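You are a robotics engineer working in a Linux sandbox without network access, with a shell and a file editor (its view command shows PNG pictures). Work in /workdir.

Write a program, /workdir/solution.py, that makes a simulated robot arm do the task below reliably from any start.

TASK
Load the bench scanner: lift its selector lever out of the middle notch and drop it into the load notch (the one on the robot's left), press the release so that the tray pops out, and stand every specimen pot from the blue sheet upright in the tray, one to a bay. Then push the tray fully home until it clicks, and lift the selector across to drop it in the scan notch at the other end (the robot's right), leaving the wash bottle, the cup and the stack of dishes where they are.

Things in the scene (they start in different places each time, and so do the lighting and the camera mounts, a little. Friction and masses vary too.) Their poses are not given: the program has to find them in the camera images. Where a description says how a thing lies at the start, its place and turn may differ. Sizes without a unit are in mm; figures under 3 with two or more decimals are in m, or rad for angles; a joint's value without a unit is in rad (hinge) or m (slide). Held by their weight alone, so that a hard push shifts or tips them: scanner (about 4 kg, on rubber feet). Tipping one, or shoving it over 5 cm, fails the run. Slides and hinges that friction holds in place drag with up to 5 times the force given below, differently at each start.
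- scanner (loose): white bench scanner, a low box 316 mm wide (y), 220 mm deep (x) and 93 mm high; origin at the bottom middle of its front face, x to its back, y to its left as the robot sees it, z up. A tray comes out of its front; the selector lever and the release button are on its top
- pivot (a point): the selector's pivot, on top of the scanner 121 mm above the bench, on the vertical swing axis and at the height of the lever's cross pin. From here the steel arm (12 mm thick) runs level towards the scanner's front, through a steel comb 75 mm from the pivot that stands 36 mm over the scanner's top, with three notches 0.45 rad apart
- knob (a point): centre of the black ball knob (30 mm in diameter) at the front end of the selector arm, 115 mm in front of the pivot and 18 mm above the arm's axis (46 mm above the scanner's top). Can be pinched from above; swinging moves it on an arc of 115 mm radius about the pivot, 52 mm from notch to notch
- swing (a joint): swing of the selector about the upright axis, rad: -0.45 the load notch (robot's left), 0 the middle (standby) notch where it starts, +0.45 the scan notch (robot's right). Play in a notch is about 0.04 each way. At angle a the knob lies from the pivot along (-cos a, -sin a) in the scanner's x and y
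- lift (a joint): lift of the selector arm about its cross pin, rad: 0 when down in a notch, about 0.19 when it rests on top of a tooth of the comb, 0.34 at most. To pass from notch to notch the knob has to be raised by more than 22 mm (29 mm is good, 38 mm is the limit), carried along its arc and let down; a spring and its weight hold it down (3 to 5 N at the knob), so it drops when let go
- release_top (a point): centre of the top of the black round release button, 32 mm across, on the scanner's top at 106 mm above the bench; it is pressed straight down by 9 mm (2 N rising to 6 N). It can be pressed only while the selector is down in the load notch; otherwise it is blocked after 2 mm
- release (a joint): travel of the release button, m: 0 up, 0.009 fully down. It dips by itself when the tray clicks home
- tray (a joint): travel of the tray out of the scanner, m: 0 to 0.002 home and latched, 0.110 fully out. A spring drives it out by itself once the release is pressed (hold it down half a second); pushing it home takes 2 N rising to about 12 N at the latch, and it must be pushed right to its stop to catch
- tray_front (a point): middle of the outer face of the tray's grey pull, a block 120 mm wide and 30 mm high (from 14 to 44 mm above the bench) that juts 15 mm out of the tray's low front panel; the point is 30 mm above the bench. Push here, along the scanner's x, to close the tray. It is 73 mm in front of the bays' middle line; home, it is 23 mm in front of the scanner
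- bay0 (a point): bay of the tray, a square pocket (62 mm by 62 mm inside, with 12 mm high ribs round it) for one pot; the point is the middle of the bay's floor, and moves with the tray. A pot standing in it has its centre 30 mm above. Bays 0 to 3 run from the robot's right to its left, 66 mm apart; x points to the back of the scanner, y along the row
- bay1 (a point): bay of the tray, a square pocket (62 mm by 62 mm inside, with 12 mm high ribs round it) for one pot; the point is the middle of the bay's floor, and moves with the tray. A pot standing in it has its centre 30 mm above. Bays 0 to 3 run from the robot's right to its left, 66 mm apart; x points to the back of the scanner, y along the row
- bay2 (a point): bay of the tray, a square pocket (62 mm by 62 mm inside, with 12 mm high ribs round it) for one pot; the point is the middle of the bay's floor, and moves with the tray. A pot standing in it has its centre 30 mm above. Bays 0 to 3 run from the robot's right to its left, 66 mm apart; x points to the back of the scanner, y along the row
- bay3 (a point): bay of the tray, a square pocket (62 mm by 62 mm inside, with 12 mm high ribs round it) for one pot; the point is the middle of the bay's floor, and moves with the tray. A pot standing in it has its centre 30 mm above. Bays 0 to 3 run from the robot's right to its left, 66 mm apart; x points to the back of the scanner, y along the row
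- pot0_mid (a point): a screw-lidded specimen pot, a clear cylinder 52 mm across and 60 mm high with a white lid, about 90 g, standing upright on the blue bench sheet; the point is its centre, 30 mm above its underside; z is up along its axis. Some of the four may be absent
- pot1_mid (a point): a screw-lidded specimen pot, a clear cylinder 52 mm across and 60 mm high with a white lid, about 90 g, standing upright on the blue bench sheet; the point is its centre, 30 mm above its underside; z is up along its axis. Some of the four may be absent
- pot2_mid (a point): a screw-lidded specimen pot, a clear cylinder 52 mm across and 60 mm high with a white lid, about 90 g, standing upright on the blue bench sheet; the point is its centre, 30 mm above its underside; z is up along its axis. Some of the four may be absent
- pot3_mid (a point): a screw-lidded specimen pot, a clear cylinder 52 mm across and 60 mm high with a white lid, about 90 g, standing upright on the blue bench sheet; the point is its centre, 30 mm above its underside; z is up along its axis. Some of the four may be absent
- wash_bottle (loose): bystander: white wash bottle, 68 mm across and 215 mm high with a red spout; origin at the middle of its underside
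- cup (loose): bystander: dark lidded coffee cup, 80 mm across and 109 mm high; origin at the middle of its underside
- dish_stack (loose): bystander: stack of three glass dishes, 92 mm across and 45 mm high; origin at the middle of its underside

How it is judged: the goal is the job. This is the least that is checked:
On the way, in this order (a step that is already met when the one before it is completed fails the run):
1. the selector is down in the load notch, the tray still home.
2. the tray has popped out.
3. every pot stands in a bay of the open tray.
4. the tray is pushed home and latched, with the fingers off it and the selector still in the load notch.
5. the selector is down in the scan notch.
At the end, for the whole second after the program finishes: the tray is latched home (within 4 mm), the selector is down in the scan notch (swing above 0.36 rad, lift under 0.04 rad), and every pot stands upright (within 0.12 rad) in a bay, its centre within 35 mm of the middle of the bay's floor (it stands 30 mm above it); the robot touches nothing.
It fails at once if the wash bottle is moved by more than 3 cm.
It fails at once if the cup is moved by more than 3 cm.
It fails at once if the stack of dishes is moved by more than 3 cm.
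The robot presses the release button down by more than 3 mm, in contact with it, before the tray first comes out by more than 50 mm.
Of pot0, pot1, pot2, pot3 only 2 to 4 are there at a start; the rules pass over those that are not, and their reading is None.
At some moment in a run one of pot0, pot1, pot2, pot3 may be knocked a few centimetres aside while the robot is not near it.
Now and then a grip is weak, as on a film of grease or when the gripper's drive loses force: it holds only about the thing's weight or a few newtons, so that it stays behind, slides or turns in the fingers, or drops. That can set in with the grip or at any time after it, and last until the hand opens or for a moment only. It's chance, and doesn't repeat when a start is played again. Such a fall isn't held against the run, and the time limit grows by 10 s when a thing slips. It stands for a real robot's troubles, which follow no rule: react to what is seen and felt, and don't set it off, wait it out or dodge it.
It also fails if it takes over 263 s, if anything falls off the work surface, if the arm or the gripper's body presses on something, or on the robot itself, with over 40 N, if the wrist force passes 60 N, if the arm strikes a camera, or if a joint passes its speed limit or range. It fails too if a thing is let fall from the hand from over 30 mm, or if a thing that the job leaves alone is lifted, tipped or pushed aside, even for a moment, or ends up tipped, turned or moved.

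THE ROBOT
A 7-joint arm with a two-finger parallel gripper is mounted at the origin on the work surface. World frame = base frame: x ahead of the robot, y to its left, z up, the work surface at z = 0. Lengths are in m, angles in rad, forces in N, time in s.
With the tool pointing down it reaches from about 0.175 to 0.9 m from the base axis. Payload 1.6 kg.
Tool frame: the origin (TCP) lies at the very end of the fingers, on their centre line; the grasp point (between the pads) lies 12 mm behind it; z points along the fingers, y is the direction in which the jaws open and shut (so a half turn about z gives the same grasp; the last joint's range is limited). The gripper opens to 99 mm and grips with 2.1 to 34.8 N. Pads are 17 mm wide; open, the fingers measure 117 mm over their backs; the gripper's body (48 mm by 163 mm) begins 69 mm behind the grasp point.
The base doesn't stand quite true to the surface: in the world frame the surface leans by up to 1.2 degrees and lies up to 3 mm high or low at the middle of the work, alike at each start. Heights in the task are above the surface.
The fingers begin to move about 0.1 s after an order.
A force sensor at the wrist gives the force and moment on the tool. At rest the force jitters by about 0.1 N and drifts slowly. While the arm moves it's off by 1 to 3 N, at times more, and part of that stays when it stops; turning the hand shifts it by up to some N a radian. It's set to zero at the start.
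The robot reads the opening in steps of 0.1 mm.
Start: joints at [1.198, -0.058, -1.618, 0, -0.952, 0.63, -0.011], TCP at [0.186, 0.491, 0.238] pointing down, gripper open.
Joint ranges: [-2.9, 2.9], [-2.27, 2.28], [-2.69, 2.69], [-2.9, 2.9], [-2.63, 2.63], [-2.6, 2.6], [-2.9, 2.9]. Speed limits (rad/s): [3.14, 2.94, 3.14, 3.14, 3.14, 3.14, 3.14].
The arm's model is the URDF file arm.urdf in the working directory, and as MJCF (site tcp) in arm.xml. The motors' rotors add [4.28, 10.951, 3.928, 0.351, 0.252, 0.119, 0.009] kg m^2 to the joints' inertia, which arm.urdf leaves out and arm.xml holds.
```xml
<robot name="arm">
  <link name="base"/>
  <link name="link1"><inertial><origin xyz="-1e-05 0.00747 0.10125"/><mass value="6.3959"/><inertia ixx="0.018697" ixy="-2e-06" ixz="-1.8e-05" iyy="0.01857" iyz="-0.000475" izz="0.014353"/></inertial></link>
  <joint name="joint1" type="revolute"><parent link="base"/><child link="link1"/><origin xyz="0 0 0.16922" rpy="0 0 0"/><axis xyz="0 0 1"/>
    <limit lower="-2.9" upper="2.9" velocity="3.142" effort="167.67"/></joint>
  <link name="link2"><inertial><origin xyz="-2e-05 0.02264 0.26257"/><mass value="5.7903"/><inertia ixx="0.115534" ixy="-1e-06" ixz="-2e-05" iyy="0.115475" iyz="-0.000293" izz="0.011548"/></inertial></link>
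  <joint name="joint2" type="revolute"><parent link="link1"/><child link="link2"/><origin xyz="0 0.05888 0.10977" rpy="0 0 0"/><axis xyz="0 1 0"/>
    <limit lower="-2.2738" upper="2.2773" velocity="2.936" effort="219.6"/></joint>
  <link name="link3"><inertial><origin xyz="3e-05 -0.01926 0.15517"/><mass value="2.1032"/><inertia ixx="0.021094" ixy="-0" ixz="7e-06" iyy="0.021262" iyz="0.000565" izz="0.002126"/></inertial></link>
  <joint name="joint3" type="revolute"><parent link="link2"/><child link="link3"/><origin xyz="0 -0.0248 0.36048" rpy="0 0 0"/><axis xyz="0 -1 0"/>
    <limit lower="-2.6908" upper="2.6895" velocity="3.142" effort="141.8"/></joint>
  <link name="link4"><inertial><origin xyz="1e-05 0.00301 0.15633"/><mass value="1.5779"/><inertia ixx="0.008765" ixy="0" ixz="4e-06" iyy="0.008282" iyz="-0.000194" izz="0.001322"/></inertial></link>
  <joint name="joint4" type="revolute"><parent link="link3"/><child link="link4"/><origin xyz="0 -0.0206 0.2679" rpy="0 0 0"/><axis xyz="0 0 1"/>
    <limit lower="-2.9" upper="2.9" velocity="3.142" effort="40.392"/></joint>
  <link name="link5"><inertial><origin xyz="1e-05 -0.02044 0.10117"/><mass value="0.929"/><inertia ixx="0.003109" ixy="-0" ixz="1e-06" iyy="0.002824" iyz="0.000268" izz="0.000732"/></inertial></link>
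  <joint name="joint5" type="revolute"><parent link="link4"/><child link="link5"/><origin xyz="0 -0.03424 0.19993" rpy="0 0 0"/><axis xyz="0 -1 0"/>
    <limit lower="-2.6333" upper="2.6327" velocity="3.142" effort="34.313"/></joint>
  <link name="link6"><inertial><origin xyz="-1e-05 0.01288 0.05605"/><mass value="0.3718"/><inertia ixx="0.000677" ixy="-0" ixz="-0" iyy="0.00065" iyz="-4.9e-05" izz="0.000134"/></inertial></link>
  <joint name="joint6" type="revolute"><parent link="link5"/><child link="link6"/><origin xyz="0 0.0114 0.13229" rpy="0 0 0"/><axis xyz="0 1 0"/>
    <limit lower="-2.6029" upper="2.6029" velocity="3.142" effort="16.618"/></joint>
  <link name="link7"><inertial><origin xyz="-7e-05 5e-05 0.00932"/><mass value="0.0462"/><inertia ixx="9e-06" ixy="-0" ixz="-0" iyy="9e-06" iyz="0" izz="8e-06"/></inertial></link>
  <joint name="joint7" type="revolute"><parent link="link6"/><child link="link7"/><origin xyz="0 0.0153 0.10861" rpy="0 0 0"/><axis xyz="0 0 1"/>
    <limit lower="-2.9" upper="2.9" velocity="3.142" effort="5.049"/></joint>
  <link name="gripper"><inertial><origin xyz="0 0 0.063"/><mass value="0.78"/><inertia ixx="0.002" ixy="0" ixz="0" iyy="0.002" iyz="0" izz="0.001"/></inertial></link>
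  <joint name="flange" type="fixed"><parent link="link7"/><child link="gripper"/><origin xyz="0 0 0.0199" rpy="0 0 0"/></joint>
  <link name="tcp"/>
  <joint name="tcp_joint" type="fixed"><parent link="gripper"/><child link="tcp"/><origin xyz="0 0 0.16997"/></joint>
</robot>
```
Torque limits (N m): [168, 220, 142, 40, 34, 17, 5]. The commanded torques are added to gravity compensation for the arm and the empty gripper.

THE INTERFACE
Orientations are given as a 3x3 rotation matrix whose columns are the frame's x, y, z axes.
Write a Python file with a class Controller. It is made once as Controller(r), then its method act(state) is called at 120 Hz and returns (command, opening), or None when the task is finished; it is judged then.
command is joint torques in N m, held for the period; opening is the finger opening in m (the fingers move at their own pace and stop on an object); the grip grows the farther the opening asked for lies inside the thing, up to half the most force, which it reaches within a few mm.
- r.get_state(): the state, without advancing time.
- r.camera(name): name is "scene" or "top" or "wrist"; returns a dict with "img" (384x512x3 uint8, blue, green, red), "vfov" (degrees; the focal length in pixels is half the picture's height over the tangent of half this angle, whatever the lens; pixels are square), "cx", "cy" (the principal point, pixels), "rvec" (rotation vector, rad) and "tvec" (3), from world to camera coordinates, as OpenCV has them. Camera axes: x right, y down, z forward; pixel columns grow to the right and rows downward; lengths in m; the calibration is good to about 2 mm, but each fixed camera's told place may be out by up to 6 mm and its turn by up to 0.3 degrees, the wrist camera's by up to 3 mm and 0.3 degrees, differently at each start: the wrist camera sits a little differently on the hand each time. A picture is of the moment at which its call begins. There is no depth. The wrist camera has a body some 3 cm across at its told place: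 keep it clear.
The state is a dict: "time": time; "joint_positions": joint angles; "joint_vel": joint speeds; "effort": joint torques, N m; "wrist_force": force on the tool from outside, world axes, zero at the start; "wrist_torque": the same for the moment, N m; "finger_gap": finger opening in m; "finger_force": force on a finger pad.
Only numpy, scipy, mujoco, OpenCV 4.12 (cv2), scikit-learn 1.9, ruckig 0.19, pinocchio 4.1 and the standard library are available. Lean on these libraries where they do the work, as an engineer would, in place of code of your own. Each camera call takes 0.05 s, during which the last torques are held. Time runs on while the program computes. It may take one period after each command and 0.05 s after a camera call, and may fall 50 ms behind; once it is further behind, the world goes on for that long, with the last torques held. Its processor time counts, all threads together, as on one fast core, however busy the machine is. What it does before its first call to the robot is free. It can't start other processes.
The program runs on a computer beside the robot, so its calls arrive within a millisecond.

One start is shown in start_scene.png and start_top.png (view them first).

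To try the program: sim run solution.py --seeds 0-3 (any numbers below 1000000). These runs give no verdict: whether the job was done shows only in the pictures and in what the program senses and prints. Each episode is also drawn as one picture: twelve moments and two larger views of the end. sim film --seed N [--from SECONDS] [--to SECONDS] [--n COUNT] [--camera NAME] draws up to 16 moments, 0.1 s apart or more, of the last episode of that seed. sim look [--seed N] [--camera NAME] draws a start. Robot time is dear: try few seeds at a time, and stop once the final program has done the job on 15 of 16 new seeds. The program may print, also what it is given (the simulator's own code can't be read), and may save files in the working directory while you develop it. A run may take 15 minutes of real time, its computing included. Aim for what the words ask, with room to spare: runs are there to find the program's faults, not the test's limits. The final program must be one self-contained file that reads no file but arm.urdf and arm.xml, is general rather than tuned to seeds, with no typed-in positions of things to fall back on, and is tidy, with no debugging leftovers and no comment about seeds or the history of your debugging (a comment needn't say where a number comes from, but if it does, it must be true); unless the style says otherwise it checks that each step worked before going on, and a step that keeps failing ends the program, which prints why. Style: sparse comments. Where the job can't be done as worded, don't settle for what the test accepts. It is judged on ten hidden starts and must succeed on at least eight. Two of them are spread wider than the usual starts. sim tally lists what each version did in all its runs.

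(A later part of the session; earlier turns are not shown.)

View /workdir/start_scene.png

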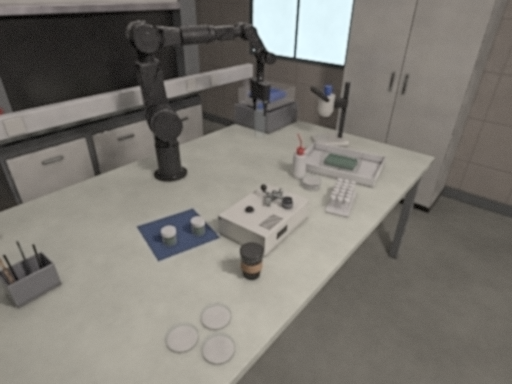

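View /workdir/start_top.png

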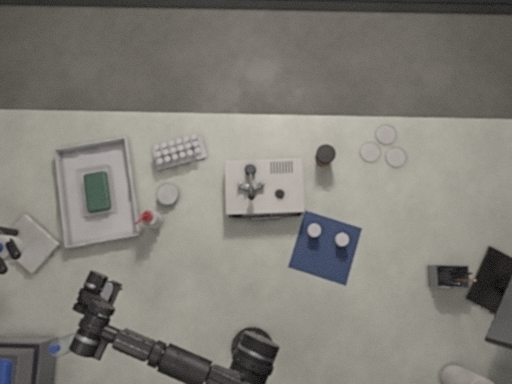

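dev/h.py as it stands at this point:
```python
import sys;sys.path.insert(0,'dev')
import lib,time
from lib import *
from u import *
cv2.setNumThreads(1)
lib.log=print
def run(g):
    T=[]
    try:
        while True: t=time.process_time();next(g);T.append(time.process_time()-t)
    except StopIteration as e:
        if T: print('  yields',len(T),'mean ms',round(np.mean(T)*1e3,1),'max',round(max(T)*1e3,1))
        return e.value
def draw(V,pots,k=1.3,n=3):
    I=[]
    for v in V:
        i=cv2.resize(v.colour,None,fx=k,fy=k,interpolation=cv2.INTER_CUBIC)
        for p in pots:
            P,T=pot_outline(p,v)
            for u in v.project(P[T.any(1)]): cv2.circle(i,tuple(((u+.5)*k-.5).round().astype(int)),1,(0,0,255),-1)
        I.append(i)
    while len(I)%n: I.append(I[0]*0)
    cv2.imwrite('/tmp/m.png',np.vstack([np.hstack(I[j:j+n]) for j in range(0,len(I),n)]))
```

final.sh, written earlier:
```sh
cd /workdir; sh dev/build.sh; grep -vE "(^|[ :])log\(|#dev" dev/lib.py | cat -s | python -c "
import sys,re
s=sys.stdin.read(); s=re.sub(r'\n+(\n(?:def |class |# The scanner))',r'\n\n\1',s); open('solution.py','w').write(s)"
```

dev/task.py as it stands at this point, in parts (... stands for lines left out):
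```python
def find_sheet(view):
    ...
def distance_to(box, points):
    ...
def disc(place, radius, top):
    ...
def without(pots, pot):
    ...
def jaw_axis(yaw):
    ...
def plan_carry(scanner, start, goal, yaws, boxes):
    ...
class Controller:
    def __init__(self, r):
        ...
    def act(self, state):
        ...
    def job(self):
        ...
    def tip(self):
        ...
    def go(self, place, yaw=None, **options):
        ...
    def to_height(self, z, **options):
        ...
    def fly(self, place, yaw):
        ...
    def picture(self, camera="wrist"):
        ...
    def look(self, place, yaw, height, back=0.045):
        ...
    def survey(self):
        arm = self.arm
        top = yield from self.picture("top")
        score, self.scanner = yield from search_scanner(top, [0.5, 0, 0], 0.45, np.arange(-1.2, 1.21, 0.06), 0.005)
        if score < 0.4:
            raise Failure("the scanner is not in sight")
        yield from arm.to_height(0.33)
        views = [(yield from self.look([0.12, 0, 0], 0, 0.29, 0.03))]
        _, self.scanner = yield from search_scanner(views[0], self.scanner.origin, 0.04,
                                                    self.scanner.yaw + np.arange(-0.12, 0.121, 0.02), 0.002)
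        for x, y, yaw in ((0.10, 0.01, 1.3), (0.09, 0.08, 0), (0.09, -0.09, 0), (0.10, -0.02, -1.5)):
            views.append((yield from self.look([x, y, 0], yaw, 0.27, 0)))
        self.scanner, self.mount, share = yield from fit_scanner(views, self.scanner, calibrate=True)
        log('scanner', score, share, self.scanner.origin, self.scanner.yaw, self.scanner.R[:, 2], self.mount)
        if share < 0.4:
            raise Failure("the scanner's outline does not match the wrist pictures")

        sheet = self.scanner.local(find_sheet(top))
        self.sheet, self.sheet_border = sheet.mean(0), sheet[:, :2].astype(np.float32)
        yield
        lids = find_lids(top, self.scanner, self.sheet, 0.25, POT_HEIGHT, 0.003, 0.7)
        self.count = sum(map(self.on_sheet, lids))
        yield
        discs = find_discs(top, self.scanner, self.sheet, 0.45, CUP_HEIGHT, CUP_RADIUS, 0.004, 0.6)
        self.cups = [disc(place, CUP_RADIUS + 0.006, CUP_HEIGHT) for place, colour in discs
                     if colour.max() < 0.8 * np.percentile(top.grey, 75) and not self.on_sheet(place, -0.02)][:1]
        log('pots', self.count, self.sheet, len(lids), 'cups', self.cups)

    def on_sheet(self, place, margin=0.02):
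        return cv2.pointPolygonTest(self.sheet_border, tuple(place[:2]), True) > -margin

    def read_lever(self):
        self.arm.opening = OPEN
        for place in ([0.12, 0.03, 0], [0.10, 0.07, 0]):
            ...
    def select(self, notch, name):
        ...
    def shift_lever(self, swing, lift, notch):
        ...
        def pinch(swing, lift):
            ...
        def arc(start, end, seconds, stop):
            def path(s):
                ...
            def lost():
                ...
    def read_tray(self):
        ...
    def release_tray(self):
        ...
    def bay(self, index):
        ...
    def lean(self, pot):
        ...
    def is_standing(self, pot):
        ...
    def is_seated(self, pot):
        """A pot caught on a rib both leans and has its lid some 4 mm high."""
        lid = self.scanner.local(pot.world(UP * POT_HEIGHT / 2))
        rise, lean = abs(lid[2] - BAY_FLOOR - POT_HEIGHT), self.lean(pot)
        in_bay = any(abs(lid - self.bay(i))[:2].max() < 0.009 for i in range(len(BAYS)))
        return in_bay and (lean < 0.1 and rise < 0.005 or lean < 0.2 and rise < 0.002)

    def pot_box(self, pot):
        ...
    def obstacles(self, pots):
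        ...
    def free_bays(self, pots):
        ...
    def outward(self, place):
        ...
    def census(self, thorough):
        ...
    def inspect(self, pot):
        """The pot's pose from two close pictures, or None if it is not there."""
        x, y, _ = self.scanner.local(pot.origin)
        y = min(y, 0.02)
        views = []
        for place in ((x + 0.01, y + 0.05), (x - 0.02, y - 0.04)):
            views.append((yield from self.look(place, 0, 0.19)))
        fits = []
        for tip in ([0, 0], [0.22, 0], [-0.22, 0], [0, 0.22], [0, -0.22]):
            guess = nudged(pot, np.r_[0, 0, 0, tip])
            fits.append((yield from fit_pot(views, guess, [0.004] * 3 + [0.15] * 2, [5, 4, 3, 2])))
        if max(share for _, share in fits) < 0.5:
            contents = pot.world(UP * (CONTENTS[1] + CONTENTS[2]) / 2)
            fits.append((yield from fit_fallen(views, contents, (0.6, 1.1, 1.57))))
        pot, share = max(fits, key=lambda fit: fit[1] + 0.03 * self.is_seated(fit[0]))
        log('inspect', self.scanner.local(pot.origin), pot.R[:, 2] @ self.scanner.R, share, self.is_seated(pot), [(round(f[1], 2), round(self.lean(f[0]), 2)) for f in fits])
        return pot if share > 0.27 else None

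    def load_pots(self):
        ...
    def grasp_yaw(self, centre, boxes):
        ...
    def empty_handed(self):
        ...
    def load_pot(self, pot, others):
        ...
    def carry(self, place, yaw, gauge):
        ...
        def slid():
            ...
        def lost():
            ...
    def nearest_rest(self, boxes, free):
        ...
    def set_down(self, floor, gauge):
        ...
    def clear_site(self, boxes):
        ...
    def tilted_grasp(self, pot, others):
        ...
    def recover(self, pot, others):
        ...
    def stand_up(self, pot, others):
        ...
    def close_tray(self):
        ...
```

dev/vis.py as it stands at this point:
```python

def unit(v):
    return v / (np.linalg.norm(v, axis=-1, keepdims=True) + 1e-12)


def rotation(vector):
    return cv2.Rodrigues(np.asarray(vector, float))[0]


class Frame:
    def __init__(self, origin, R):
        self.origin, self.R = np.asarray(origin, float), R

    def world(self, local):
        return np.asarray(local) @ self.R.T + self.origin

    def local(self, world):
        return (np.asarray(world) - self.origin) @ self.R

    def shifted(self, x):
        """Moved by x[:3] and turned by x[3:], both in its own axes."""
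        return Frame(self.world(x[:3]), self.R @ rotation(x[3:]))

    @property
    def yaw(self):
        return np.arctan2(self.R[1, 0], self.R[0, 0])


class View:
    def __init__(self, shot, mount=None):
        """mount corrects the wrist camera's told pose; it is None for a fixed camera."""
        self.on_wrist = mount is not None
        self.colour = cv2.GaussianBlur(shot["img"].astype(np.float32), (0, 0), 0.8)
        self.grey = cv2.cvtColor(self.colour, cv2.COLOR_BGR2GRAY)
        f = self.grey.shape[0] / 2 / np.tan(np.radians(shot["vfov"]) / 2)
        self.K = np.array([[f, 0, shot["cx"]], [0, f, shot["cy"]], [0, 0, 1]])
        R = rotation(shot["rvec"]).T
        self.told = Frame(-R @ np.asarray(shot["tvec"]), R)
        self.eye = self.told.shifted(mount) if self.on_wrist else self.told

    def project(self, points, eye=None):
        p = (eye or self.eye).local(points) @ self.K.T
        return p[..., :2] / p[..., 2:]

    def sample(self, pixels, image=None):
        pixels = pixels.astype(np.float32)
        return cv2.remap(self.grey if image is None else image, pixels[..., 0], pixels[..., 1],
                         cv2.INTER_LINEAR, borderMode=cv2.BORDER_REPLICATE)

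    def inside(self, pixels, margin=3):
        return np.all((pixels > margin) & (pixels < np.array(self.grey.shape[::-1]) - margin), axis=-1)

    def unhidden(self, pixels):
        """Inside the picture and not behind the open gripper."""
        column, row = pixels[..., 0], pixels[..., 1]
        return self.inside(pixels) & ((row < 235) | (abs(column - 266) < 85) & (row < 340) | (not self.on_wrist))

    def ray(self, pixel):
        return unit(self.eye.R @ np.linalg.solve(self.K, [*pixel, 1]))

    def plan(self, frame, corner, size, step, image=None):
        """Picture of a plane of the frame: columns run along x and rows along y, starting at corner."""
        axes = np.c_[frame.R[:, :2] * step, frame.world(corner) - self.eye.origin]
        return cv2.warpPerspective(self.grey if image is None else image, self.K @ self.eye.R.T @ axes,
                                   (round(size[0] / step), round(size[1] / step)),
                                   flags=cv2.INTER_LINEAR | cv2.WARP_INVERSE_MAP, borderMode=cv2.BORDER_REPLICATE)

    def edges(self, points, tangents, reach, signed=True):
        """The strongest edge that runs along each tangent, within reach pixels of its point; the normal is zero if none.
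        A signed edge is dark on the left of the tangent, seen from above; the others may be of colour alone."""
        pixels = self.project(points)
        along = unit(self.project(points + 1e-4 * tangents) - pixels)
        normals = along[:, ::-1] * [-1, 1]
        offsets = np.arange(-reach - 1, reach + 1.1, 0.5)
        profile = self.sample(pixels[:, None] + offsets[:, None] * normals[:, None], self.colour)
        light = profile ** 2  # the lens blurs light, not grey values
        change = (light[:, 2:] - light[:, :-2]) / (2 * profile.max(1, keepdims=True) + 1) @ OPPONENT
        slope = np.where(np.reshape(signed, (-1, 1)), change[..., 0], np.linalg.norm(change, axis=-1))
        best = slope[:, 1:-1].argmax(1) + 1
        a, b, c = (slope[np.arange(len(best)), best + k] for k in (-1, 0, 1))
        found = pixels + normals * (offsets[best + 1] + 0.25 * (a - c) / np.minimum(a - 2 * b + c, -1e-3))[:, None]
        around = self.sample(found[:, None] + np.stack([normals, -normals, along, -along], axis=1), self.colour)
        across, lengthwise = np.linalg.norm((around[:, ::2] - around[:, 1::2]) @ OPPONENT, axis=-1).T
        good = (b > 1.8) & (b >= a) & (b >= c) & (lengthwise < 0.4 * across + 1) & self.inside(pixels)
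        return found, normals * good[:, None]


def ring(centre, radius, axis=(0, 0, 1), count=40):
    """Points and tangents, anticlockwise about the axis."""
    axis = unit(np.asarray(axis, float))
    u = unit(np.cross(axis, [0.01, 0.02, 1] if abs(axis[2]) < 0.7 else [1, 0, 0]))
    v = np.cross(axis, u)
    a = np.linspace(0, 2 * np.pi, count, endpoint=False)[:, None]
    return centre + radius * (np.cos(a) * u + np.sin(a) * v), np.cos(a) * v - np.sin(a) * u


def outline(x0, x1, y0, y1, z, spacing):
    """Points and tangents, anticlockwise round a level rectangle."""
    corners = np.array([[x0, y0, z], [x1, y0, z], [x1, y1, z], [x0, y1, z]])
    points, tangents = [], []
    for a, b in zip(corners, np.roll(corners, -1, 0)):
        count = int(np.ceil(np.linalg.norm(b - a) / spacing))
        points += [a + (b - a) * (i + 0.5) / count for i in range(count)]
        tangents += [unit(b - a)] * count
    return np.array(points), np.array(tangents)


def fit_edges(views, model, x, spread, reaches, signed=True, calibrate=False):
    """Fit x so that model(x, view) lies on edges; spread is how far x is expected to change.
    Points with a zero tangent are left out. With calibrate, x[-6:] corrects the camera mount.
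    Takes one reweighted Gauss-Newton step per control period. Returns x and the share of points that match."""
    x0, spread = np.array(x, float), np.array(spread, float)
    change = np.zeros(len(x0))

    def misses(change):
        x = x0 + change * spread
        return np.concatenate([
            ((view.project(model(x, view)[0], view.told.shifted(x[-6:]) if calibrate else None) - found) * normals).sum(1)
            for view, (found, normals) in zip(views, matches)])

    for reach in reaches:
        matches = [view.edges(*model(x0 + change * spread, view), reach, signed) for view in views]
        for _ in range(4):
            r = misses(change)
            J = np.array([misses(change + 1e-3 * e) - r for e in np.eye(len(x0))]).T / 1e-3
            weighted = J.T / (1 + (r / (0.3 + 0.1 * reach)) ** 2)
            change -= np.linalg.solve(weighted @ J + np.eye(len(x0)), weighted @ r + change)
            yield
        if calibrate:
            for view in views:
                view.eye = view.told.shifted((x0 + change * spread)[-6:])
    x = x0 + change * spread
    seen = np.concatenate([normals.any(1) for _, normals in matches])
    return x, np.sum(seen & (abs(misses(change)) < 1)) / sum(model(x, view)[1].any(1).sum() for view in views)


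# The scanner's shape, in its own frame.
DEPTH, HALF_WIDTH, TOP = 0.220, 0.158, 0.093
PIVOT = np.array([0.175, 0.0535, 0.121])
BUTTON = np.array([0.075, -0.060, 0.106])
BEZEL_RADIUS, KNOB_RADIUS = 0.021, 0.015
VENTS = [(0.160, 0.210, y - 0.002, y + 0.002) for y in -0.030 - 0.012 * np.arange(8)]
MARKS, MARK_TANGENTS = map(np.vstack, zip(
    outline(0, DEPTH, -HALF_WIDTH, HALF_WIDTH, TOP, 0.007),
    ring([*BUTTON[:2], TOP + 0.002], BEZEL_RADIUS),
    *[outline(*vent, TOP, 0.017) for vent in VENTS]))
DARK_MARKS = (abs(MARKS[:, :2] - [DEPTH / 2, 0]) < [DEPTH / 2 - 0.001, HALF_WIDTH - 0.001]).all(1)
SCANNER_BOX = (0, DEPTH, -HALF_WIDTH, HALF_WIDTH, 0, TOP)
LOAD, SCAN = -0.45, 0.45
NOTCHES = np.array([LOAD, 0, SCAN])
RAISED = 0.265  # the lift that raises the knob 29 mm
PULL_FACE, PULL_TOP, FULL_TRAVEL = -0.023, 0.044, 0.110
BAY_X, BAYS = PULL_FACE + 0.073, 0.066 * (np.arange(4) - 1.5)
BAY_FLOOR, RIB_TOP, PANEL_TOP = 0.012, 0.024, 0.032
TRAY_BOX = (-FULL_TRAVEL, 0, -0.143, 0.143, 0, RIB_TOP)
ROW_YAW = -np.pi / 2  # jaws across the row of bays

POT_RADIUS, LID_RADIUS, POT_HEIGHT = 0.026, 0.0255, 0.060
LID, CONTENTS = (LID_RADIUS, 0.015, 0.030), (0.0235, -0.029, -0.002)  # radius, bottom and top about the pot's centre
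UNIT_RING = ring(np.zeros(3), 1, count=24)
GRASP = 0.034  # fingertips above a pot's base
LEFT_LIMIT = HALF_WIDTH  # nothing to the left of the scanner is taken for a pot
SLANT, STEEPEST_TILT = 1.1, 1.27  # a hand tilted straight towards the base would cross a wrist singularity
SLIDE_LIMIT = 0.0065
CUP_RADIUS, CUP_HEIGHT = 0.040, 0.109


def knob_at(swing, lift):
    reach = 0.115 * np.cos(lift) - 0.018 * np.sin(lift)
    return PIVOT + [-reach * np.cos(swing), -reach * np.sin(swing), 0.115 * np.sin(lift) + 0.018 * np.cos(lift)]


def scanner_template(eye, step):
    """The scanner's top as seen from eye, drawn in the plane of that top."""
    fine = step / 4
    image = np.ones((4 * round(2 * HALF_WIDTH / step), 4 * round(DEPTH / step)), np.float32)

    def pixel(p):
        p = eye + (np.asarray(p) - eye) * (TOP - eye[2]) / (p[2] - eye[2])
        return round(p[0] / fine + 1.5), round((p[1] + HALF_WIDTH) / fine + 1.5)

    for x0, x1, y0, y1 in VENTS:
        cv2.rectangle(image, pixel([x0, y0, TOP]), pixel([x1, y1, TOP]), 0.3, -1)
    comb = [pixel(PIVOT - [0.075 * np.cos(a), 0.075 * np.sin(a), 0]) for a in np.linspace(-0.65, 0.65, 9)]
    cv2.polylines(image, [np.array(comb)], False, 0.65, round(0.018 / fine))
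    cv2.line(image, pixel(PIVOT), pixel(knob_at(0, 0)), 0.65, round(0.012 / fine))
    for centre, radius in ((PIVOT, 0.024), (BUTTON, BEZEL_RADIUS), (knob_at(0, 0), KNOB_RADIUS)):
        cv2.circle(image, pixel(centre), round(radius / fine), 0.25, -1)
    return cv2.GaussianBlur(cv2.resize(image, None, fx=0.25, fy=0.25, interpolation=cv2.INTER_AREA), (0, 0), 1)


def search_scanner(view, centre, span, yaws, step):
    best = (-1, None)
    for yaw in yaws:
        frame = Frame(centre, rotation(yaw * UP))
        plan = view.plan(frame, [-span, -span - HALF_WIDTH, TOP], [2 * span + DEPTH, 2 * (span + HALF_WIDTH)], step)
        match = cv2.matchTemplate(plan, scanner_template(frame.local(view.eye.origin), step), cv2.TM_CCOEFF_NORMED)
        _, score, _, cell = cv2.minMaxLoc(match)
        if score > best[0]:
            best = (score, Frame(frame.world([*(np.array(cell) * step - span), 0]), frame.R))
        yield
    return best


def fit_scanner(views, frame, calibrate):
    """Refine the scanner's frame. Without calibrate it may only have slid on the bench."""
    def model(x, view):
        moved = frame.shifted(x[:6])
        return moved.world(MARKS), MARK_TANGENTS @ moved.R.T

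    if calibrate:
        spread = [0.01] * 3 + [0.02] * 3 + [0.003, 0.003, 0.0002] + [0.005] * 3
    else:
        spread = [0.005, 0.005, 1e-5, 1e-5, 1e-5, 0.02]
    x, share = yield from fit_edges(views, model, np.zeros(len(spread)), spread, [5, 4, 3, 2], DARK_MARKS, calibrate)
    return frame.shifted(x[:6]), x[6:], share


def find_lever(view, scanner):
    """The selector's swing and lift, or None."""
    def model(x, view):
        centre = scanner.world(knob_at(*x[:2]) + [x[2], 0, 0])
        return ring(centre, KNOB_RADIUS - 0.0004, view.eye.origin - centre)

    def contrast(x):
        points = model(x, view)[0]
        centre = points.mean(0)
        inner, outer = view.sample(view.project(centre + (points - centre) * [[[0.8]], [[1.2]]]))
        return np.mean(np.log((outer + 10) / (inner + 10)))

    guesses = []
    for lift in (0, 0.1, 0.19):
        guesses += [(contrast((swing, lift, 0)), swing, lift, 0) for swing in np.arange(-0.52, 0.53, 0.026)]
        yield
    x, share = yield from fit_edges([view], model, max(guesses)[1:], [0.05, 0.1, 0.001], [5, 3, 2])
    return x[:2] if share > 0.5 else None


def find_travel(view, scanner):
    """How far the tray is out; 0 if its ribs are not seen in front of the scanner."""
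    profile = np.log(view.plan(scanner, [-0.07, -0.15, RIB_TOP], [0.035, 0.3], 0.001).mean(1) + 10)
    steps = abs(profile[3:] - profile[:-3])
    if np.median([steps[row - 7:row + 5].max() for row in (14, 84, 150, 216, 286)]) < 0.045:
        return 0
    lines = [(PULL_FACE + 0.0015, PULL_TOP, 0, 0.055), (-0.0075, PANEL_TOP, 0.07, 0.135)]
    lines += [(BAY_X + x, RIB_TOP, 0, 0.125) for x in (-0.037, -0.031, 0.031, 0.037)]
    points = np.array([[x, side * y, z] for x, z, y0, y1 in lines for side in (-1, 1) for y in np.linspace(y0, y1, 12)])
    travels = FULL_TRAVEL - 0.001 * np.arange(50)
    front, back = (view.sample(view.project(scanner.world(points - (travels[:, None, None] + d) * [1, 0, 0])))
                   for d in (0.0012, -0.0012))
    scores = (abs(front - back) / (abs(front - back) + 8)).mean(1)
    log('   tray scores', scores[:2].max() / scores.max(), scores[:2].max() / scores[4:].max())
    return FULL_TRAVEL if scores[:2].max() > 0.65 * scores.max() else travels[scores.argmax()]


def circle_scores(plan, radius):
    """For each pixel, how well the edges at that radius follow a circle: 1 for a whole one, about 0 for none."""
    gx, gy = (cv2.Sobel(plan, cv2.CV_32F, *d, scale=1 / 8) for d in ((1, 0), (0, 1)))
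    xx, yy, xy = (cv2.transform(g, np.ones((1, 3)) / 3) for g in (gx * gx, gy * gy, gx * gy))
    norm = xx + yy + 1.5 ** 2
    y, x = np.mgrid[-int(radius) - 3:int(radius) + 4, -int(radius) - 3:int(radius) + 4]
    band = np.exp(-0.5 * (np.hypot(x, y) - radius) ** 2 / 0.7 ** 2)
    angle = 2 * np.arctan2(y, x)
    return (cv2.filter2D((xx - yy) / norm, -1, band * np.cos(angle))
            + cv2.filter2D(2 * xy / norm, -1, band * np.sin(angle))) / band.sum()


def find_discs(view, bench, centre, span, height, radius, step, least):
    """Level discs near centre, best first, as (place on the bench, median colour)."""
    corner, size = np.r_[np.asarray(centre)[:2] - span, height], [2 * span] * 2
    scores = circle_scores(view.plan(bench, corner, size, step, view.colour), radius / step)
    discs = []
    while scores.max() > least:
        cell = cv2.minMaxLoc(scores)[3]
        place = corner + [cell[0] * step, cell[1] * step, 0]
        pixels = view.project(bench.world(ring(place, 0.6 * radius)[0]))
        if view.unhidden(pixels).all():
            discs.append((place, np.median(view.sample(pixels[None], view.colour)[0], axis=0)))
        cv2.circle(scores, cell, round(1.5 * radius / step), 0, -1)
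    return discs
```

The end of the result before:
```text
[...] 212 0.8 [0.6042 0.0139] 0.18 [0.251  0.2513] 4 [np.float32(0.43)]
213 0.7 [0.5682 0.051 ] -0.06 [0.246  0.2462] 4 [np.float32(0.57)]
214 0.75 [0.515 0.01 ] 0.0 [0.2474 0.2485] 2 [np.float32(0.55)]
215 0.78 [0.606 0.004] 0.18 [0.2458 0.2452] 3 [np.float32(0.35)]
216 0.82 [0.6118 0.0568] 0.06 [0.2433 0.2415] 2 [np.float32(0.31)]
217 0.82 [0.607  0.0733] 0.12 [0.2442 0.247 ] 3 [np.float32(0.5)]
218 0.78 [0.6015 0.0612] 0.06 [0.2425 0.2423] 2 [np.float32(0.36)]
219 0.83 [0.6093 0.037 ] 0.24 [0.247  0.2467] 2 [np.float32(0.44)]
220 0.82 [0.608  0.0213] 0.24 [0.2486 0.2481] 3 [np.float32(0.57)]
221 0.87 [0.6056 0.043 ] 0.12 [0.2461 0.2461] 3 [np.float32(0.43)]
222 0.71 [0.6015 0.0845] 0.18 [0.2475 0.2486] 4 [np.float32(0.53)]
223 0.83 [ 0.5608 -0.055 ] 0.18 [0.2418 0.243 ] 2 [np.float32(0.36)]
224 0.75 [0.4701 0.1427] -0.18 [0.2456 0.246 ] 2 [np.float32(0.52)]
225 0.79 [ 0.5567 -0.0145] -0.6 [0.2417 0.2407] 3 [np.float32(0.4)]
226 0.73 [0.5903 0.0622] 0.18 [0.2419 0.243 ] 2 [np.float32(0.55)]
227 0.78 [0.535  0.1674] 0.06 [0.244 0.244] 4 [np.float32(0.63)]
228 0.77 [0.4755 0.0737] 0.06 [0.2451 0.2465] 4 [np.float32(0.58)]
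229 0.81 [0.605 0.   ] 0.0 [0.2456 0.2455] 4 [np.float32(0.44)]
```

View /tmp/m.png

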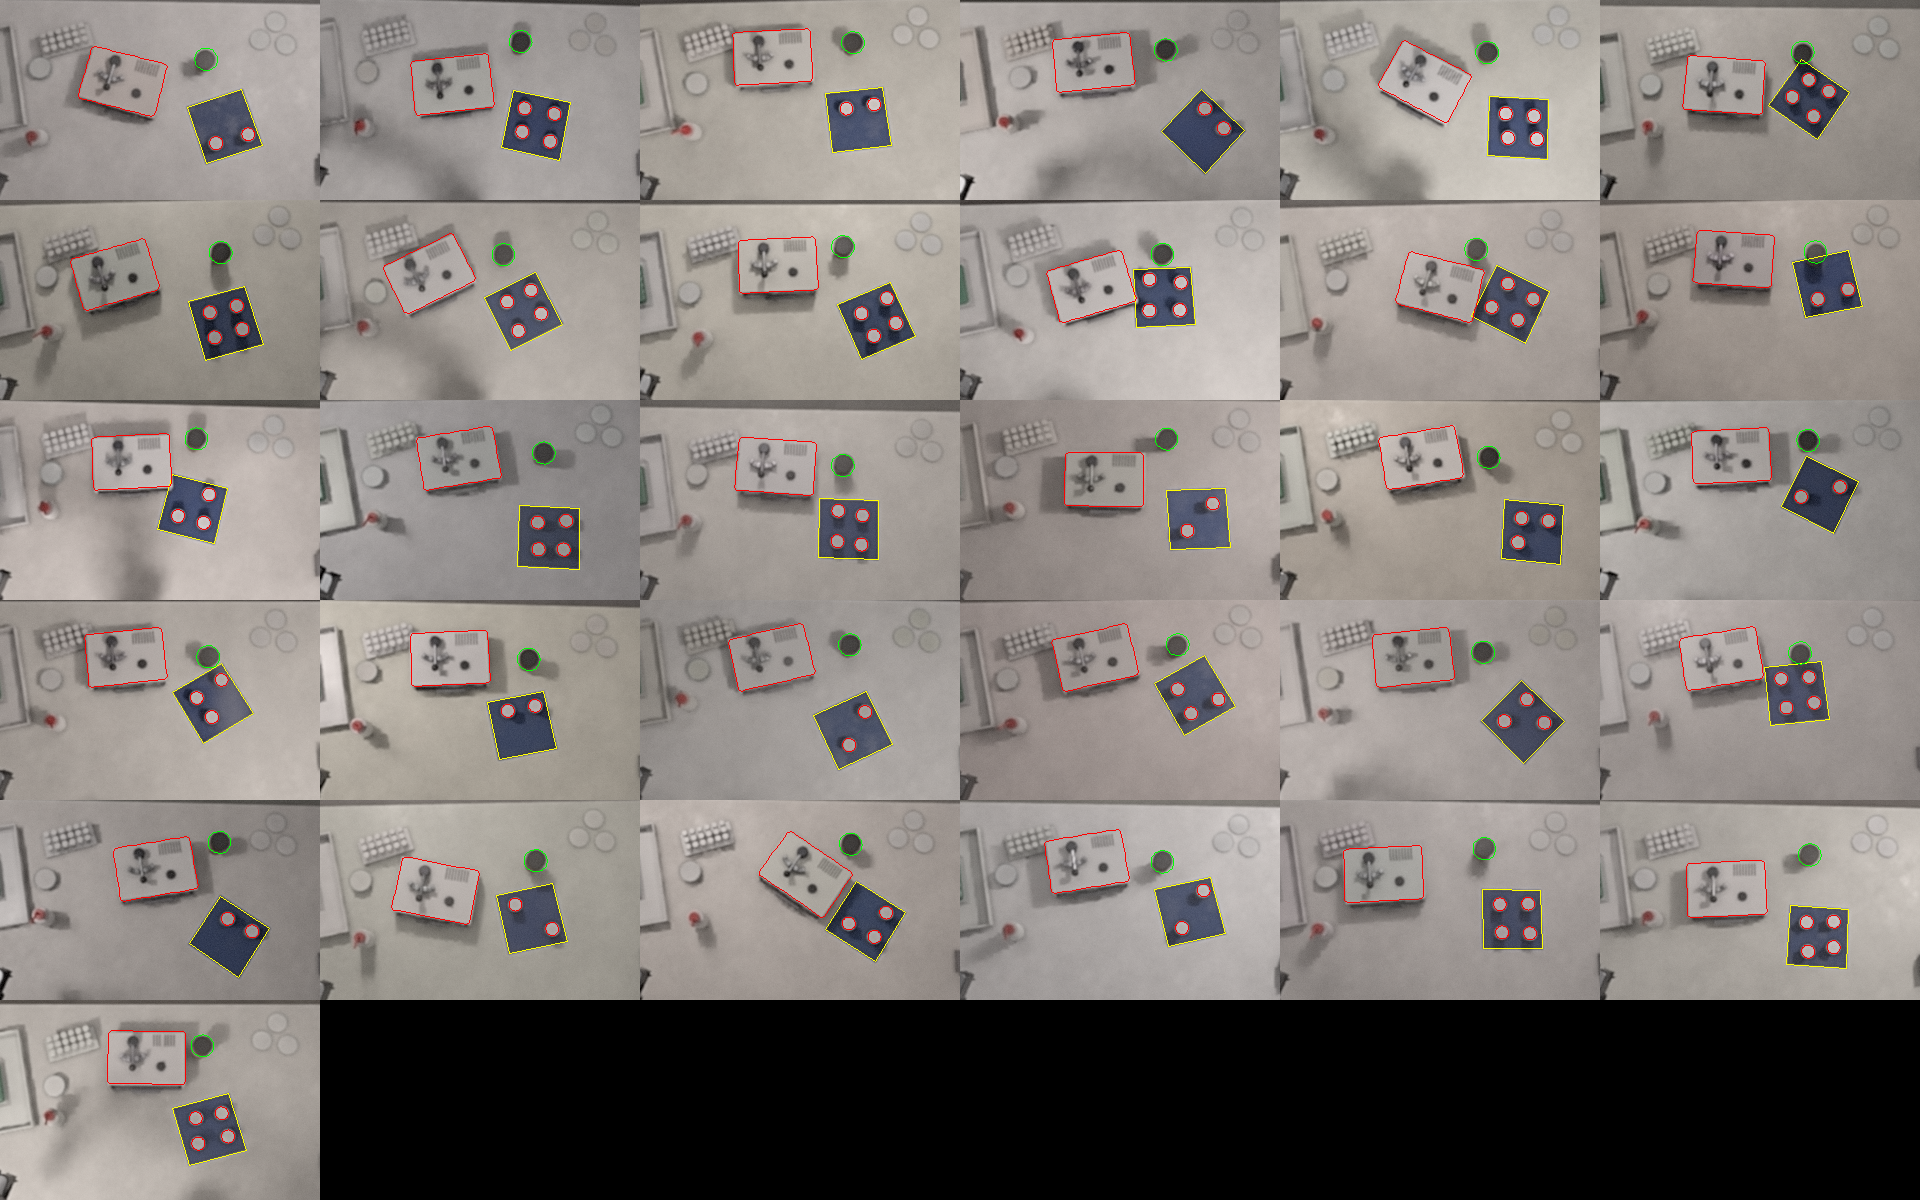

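```bash
cd /workdir && python - <<'E'
s=open('dev/task.py').read()
s=s.replace('''                     if colour.max() < 0.8 * np.percentile(top.grey, 75) and not self.on_sheet(place, -0.02)][:1]
''','''                     if colour.max() < 0.8 * np.percentile(top.grey, 75)
                     and all(np.linalg.norm((place - lid)[:2]) > CUP_RADIUS for lid in lids)][:1]
''').replace("def on_sheet(self, place, margin=0.02):","def on_sheet(self, place):").replace("> -margin","> -0.02")
open('dev/task.py','w').write(s)
E
sh dev/final.sh; for s in 225 209 208; do sim run dev/run.py --seeds $s; done > dev/o.txt; grep -v "carry False\|pinch\|refit\|  standing" dev/o.txt
```

```text
seed 225: ran (107.49 s)
  peaks (forces smoothed over 0.04 s; joint_speed as a share of its limit): {'wrist_N': 20.03, 'joint_speed': 0.58}
  printed:
    10.7 scanner 0.8014 0.8585 [ 0.5487 -0.0237  0.0002] -0.5824 [0.0016 0.0027 1.    ] [-0.0002 -0.0004 -0.     -0.0015 -0.0045  0.0029]
    10.8 pots 3 [ 0.1015 -0.3156 -0.0012] 3 cups [[0.3115, 0.3115, -0.0856, -0.0856, 0.046, 0.109]]
    12.9 lever [0.0002 0.0182]
    16.4 carried False 0.029 [-2.7164  5.4916 -3.4873]
    19.4 lever [-0.4442  0.0247]
    23.0 pressed [ 0.075  -0.06    0.0962] [-2.0983  0.5874 11.2014]
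    25.7    tray scores 1.0 1.055
    25.7 travel 0.11
    25.7    tray scores 1.0 1.055
    32.1 census 3 3
    34.6 near [ 0.0451 -0.2613  0.03  ] [-0.0002  0.0001  0.    ] 0.7045
    36.1 grip 0.0517 17.3952
    36.4 plan -1.5708 [-0.06 -0.16] 0.037 0.0
    42.4 down 0.0007
    49.1 census 3 2
    51.5 near [ 0.1239 -0.3248  0.03  ] [-0.0022  0.0013 -0.    ] 0.72
    53.1 grip 0.0517 17.3949
    53.4 plan -1.5708 [-0.06 -0.16] 0.037 0.0
    59.8 down 0.0012
    66.0 census 3 1
    68.5 near [ 0.0583 -0.3753  0.03  ] [-0.0008 -0.0003  0.    ] 0.7273
    70.0 grip 0.0517 17.3985
    70.3 plan -1.5708 [-0.04 -0.2 ] 0.037 0.0
    75.9 down 0.0007
    80.5 census 3 0
    82.9 inspect [-0.0617 -0.0338  0.042 ] [0.0781 0.0292 0.9965] 0.8209 True [[0.77, 0.06], [0.73, 0.06], [0.76, 0.07], [0.82, 0.08], [0.51, 0.25]]
    85.0 inspect [-0.0609 -0.0988  0.0423] [ 0.0407 -0.0192  0.999 ] 0.8088 True [[0.81, 0.05], [0.8, 0.03], [0.76, 0.03], [0.81, 0.07], [0.76, 0.06]]
    87.7 inspect [-0.0634  0.033   0.0426] [ 0.1356 -0.0064  0.9907] 0.8571 True [[0.84, 0.08], [0.54, 0.22], [0.76, 0.05], [0.86, 0.14], [0.73, 0.03]]
    95.0 pushed [-0.0207  0.      0.022 ] [-15.2395   2.6745   7.7346]
    96.1 back [-0.045  0.     0.022] [ 0.0006 -0.2326 -0.3777]
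    97.6 travel 0
    98.9 lever [-0.4441  0.029 ]
    103.1 carried False 0.029 [ 4.6895  1.3112 -7.6484]
    106.2 lever [0.4515 0.0086]
    Done at 106 s: 3 pots loaded, tray latched, selector in the scan notch.
    dev/runs/04609c3c.pkl
seed 225 drawn, picture: /workdir/pics/film_25_225.png
1 run
seed 209: ran (131.31 s)
  peaks (forces smoothed over 0.04 s; joint_speed as a share of its limit): {'wrist_N': 20.46, 'joint_speed': 0.59}
  printed:
    10.6 scanner 0.7534 0.8723 [ 0.4995 -0.0345  0.0019] -0.305 [0.0035 0.0029 1.    ] [ 0.0007  0.0006  0.     -0.0025 -0.0002  0.0019]
    10.6 pots 4 [ 0.1463 -0.3094 -0.0027] 4 cups [[0.3003, 0.3003, -0.1074, -0.1074, 0.046, 0.109]]
    12.8 lever [-0.0336 -0.0175]
    16.2 carried False 0.029 [-1.3062  0.6904 -3.832 ]
    19.3 lever [-0.4542  0.0018]
    23.0 pressed [ 0.075  -0.06    0.0948] [ 0.4086 -1.5372 11.6255]
    25.6    tray scores 0.7933 0.7933
    25.6 travel 0.11
    25.6    tray scores 0.7933 0.7933
    32.0 census 4 4
    34.5 near [ 0.0921 -0.2246  0.03  ] [ 0.0008 -0.0012  0.    ] 0.907
    36.0 grip 0.0517 17.3963
    36.3 plan -1.5708 [-0.06 -0.18] 0.037 0.0
    43.5 down 0.0013
    51.1 census 4 3
    53.6 near [ 0.0703 -0.3387  0.03  ] [-0.0002 -0.0011 -0.    ] 0.8636
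    55.1 grip 0.0517 17.3958
    55.4 plan -1.5708 [-0.06 -0.16] 0.037 -0.001
    62.3 down 0.0013
    69.6 census 4 2
    72.1 near [ 0.2036 -0.2643  0.03  ] [-0.0006 -0.003  -0.    ] 0.8636
    73.6 grip 0.0517 17.3962
    73.9 plan -1.5708 [-0.06 -0.18] 0.037 0.0
    80.8 down 0.0048
    86.8 census 4 1
    89.3 near [ 0.1707 -0.3786  0.03  ] [ 0.0005 -0.0016 -0.    ] 0.8182
    90.8 grip 0.0517 17.3948
    91.1 plan -1.5708 [-0.06 -0.16] 0.037 0.002
    97.6 down 0.0015
    102.2 census 4 0
    104.7 inspect [-0.0628  0.0336  0.0421] [0.1129 0.0041 0.9936] 0.9206 True [[0.81, 0.07], [0.86, 0.08], [0.8, 0.08], [0.92, 0.11], [0.82, 0.03]]
    106.9 inspect [-0.0597 -0.0316  0.0424] [ 0.0109 -0.0235  0.9997] 0.8857 True [[0.84, 0.06], [0.82, 0.03], [0.85, 0.06], [0.86, 0.1], [0.89, 0.03]]
    109.4 inspect [-0.0604  0.0987  0.0426] [0.0245 0.0318 0.9992] 0.8293 True [[0.82, 0.04], [0.71, 0.25], [0.83, 0.04], [0.78, 0.07], [0.82, 0.03]]
    111.5 inspect [-0.0601 -0.0975  0.0416] [ 0.0125 -0.0249  0.9996] 0.8714 True [[0.82, 0.04], [0.85, 0.04], [0.87, 0.07], [0.86, 0.11], [0.87, 0.03]]
    118.9 pushed [-0.0228  0.      0.022 ] [-15.6722   8.5259   5.533 ]
    119.9 back [-0.045  0.     0.022] [ 0.2182  0.1238 -0.1398]
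    121.4 travel 0
    122.7 lever [-0.4537  0.0035]
    126.9 carried False 0.029 [ 6.0324  0.5621 -7.537 ]
    130.0 lever [ 0.4477 -0.0199]
    Done at 130 s: 4 pots loaded, tray latched, selector in the scan notch.
    dev/runs/047900ba.pkl
seed 209 drawn, picture: /workdir/pics/film_26_209.png
1 run
seed 208: ran (128.87 s)
  peaks (forces smoothed over 0.04 s; joint_speed as a share of its limit): {'wrist_N': 25.77, 'joint_speed': 0.62}
  printed:
    10.1 scanner 0.8443 0.7908 [0.4915 0.0514 0.0029] 0.2792 [0.0061 0.0034 1.    ] [-0.0012  0.001   0.     -0.0045 -0.0009 -0.0024]
    10.1 pots 4 [-0.0059 -0.2757 -0.0033] 5 cups [[0.1481, 0.1481, -0.3097, -0.3097, 0.046, 0.109]]
    12.3 lever [0.0062 0.0044]
    15.8 carried False 0.029 [-4.3134  1.0869 -3.422 ]
    18.9 lever [-0.4487  0.0159]
    22.6 pressed [ 0.075  -0.06    0.0941] [-0.9438 -0.3308 11.3044]
    25.3    tray scores 1.0 1.1278
    25.3 travel 0.11
    25.3    tray scores 1.0 1.1278
    32.8 census 4 4
    35.2 near [-0.0476 -0.1948  0.03  ] [-0.0002 -0.0021 -0.    ] 0.9091
    36.8 grip 0.0517 17.3958
    37.1 plan -1.5708 [-0.0538 -0.0479] 0.037 0.0
    42.5 down 0.0012
    50.4 census 4 3
    52.7 near [ 0.0753 -0.2346  0.03  ] [-0.0006 -0.0027 -0.    ] 0.9524
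    54.2 grip 0.0517 17.3967
    54.5 plan -1.3708 [-0.06 -0.18] 0.037 0.001
    60.7 down 0.001
    68.2 census 4 2
    70.7 near [-0.1446 -0.3454  0.03  ] [-0.0003 -0.002  -0.    ] 0.7273
    72.3 grip 0.0517 17.3959
    72.5 plan -1.5708 [-0.08 -0.18] 0.037 0.002
    78.3 down 0.0013
    85.3 census 4 1
    88.2 near [ 0.0251 -0.3533  0.03  ] [-0.0001  0.0006 -0.    ] 0.8864
    89.7 grip 0.0517 17.3957
    90.0 plan -1.9708 [-0.04 -0.2 ] 0.037 0.001
    95.1 down 0.001
    99.6 census 4 0
    102.1 inspect [-0.0604  0.0351  0.0416] [ 0.0127 -0.0467  0.9988] 0.8551 True [[0.8, 0.04], [0.86, 0.05], [0.84, 0.04], [0.81, 0.06], [0.83, 0.04]]
    104.5 inspect [-0.0605  0.0995  0.0412] [0.0139 0.0193 0.9997] 0.8553 True [[0.77, 0.01], [0.7, 0.07], [0.86, 0.02], [0.72, 0.15], [0.79, 0.03]]
    106.6 inspect [-0.06   -0.0974  0.0404] [-0.0039 -0.0142  0.9999] 0.8732 True [[0.87, 0.01], [0.79, 0.07], [0.79, 0.01], [0.75, 0.02], [0.74, 0.04]]
    109.1 inspect [-0.0599 -0.0314  0.0409] [-0.0036 -0.0301  0.9995] 0.8143 True [[0.81, 0.03], [0.75, 0.06], [0.79, 0.02], [0.78, 0.05], [0.78, 0.07]]
    116.4 pushed [-0.0222 -0.      0.022 ] [-15.428   -7.2232  15.6406]
    117.5 back [-0.045 -0.     0.022] [-0.2354  0.1609 -0.2437]
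    119.0 travel 0
    120.3 lever [-0.4488  0.0148]
    124.5 carried False 0.029 [ 3.6122  4.5493 -7.7573]
    127.6 lever [0.4505 0.0016]
    Done at 128 s: 4 pots loaded, tray latched, selector in the scan notch.
    dev/runs/04bba234.pkl
seed 208 drawn, picture: /workdir/pics/film_27_208.png
1 run
```

```bash
cd /workdir && python - <<'E'
s=open('dev/task.py').read()
s=s.replace("rise, lean = abs(lid[2] - BAY_FLOOR - POT_HEIGHT), self.lean(pot)","rise, lean = lid[2] - BAY_FLOOR - POT_HEIGHT, self.lean(pot)").replace("return in_bay and (lean","return in_bay and rise > -0.006 and (lean")
s=s.replace("((x + 0.01, y + 0.05), (x - 0.02, y - 0.04))","((x + 0.03, y + 0.05), (x - 0.04, y - 0.04))")
open('dev/task.py','w').write(s)
s=open('dev/vis.py').read()
s=s.replace("FULL_TRAVEL - 0.001 * np.arange(50)","FULL_TRAVEL + 0.002 - 0.001 * np.arange(50)").replace("scores[:2].max() > 0.65","scores[:5].max() > 0.65").replace("scores[:2].max() / scores.max(), scores[:2].max() / scores[4:].max()","scores[:5].max() / scores.max(), travels[scores.argmax()], scores[:14].round(2)")
open('dev/vis.py','w').write(s)
E
sh dev/final.sh; cat > dev/t11.py <<'E'
from h import *
import glob
for f in sorted(glob.glob('dev/runs/*.pkl')):
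    try: P,L=pickle.load(open(f,'rb'))
    except Exception: continue
    for c in P[5:]:
        v=View(c,c['mount']); G=Frame(*c['S']); e=G.local(v.eye.origin)
        if abs(e[0]+.013)<.005 and abs(e[1])<.02 and abs(e[2]-.36)<.005 and c['t']<27: print(f,find_travel(v,G)); break
E
python dev/t11.py
```

```text
   tray scores 1.0 0.11 [0.56 0.72 0.74 0.61 0.47 0.37 0.57 0.65 0.62 0.52 0.54 0.5  0.51 0.61]
dev/runs/0411a90f.pkl 0.11
   tray scores 1.0 0.11 [0.4  0.49 0.55 0.52 0.45 0.39 0.41 0.45 0.43 0.42 0.41 0.4  0.42 0.44]
dev/runs/04163c78.pkl 0.11
   tray scores 1.0 0.111 [0.52 0.59 0.57 0.52 0.34 0.33 0.44 0.47 0.42 0.46 0.44 0.4  0.43 0.52]
dev/runs/0418028a.pkl 0.11
   tray scores 0.91828495 0.091 [0.39 0.45 0.43 0.42 0.37 0.32 0.29 0.34 0.37 0.36 0.37 0.36 0.36 0.45]
dev/runs/0439cefa.pkl 0.11
   tray scores 1.0 0.11 [0.51 0.66 0.7  0.64 0.4  0.42 0.57 0.68 0.67 0.59 0.46 0.54 0.57 0.6 ]
dev/runs/045bbb1d.pkl 0.11
   tray scores 1.0 0.111 [0.58 0.62 0.6  0.53 0.31 0.34 0.42 0.45 0.46 0.49 0.45 0.43 0.43 0.48]
dev/runs/04609c3c.pkl 0.11
   tray scores 1.0 0.111 [0.62 0.69 0.68 0.53 0.39 0.42 0.59 0.64 0.58 0.46 0.47 0.51 0.55 0.61]
dev/runs/04720836.pkl 0.11
   tray scores 0.87649155 0.098 [0.42 0.46 0.42 0.36 0.42 0.44 0.42 0.36 0.34 0.42 0.46 0.43 0.4  0.51]
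dev/runs/047900ba.pkl 0.11
   tray scores 1.0 0.11 [0.56 0.68 0.7  0.63 0.4  0.34 0.47 0.57 0.62 0.6  0.49 0.51 0.49 0.56]
dev/runs/04962c89.pkl 0.11
   tray scores 1.0 0.11 [0.51 0.65 0.71 0.69 0.54 0.37 0.5  0.59 0.63 0.63 0.58 0.55 0.56 0.58]
dev/runs/04bba234.pkl 0.11
   tray scores 1.0 0.11 [0.56 0.72 0.74 0.61 0.47 0.37 0.57 0.65 0.62 0.52 0.54 0.5  0.51 0.61]
dev/runs/stage0.pkl 0.11
   tray scores 1.0 0.11 [0.56 0.68 0.7  0.63 0.4  0.34 0.47 0.57 0.62 0.6  0.49 0.51 0.49 0.56]
dev/runs/stage1.pkl 0.11
   tray scores 1.0 0.11 [0.51 0.66 0.7  0.64 0.4  0.42 0.57 0.68 0.67 0.59 0.46 0.54 0.57 0.6 ]
dev/runs/stage4.pkl 0.11
   tray scores 1.0 0.111 [0.62 0.69 0.68 0.53 0.39 0.42 0.59 0.64 0.58 0.46 0.47 0.51 0.55 0.61]
dev/runs/stage5.pkl 0.11
```

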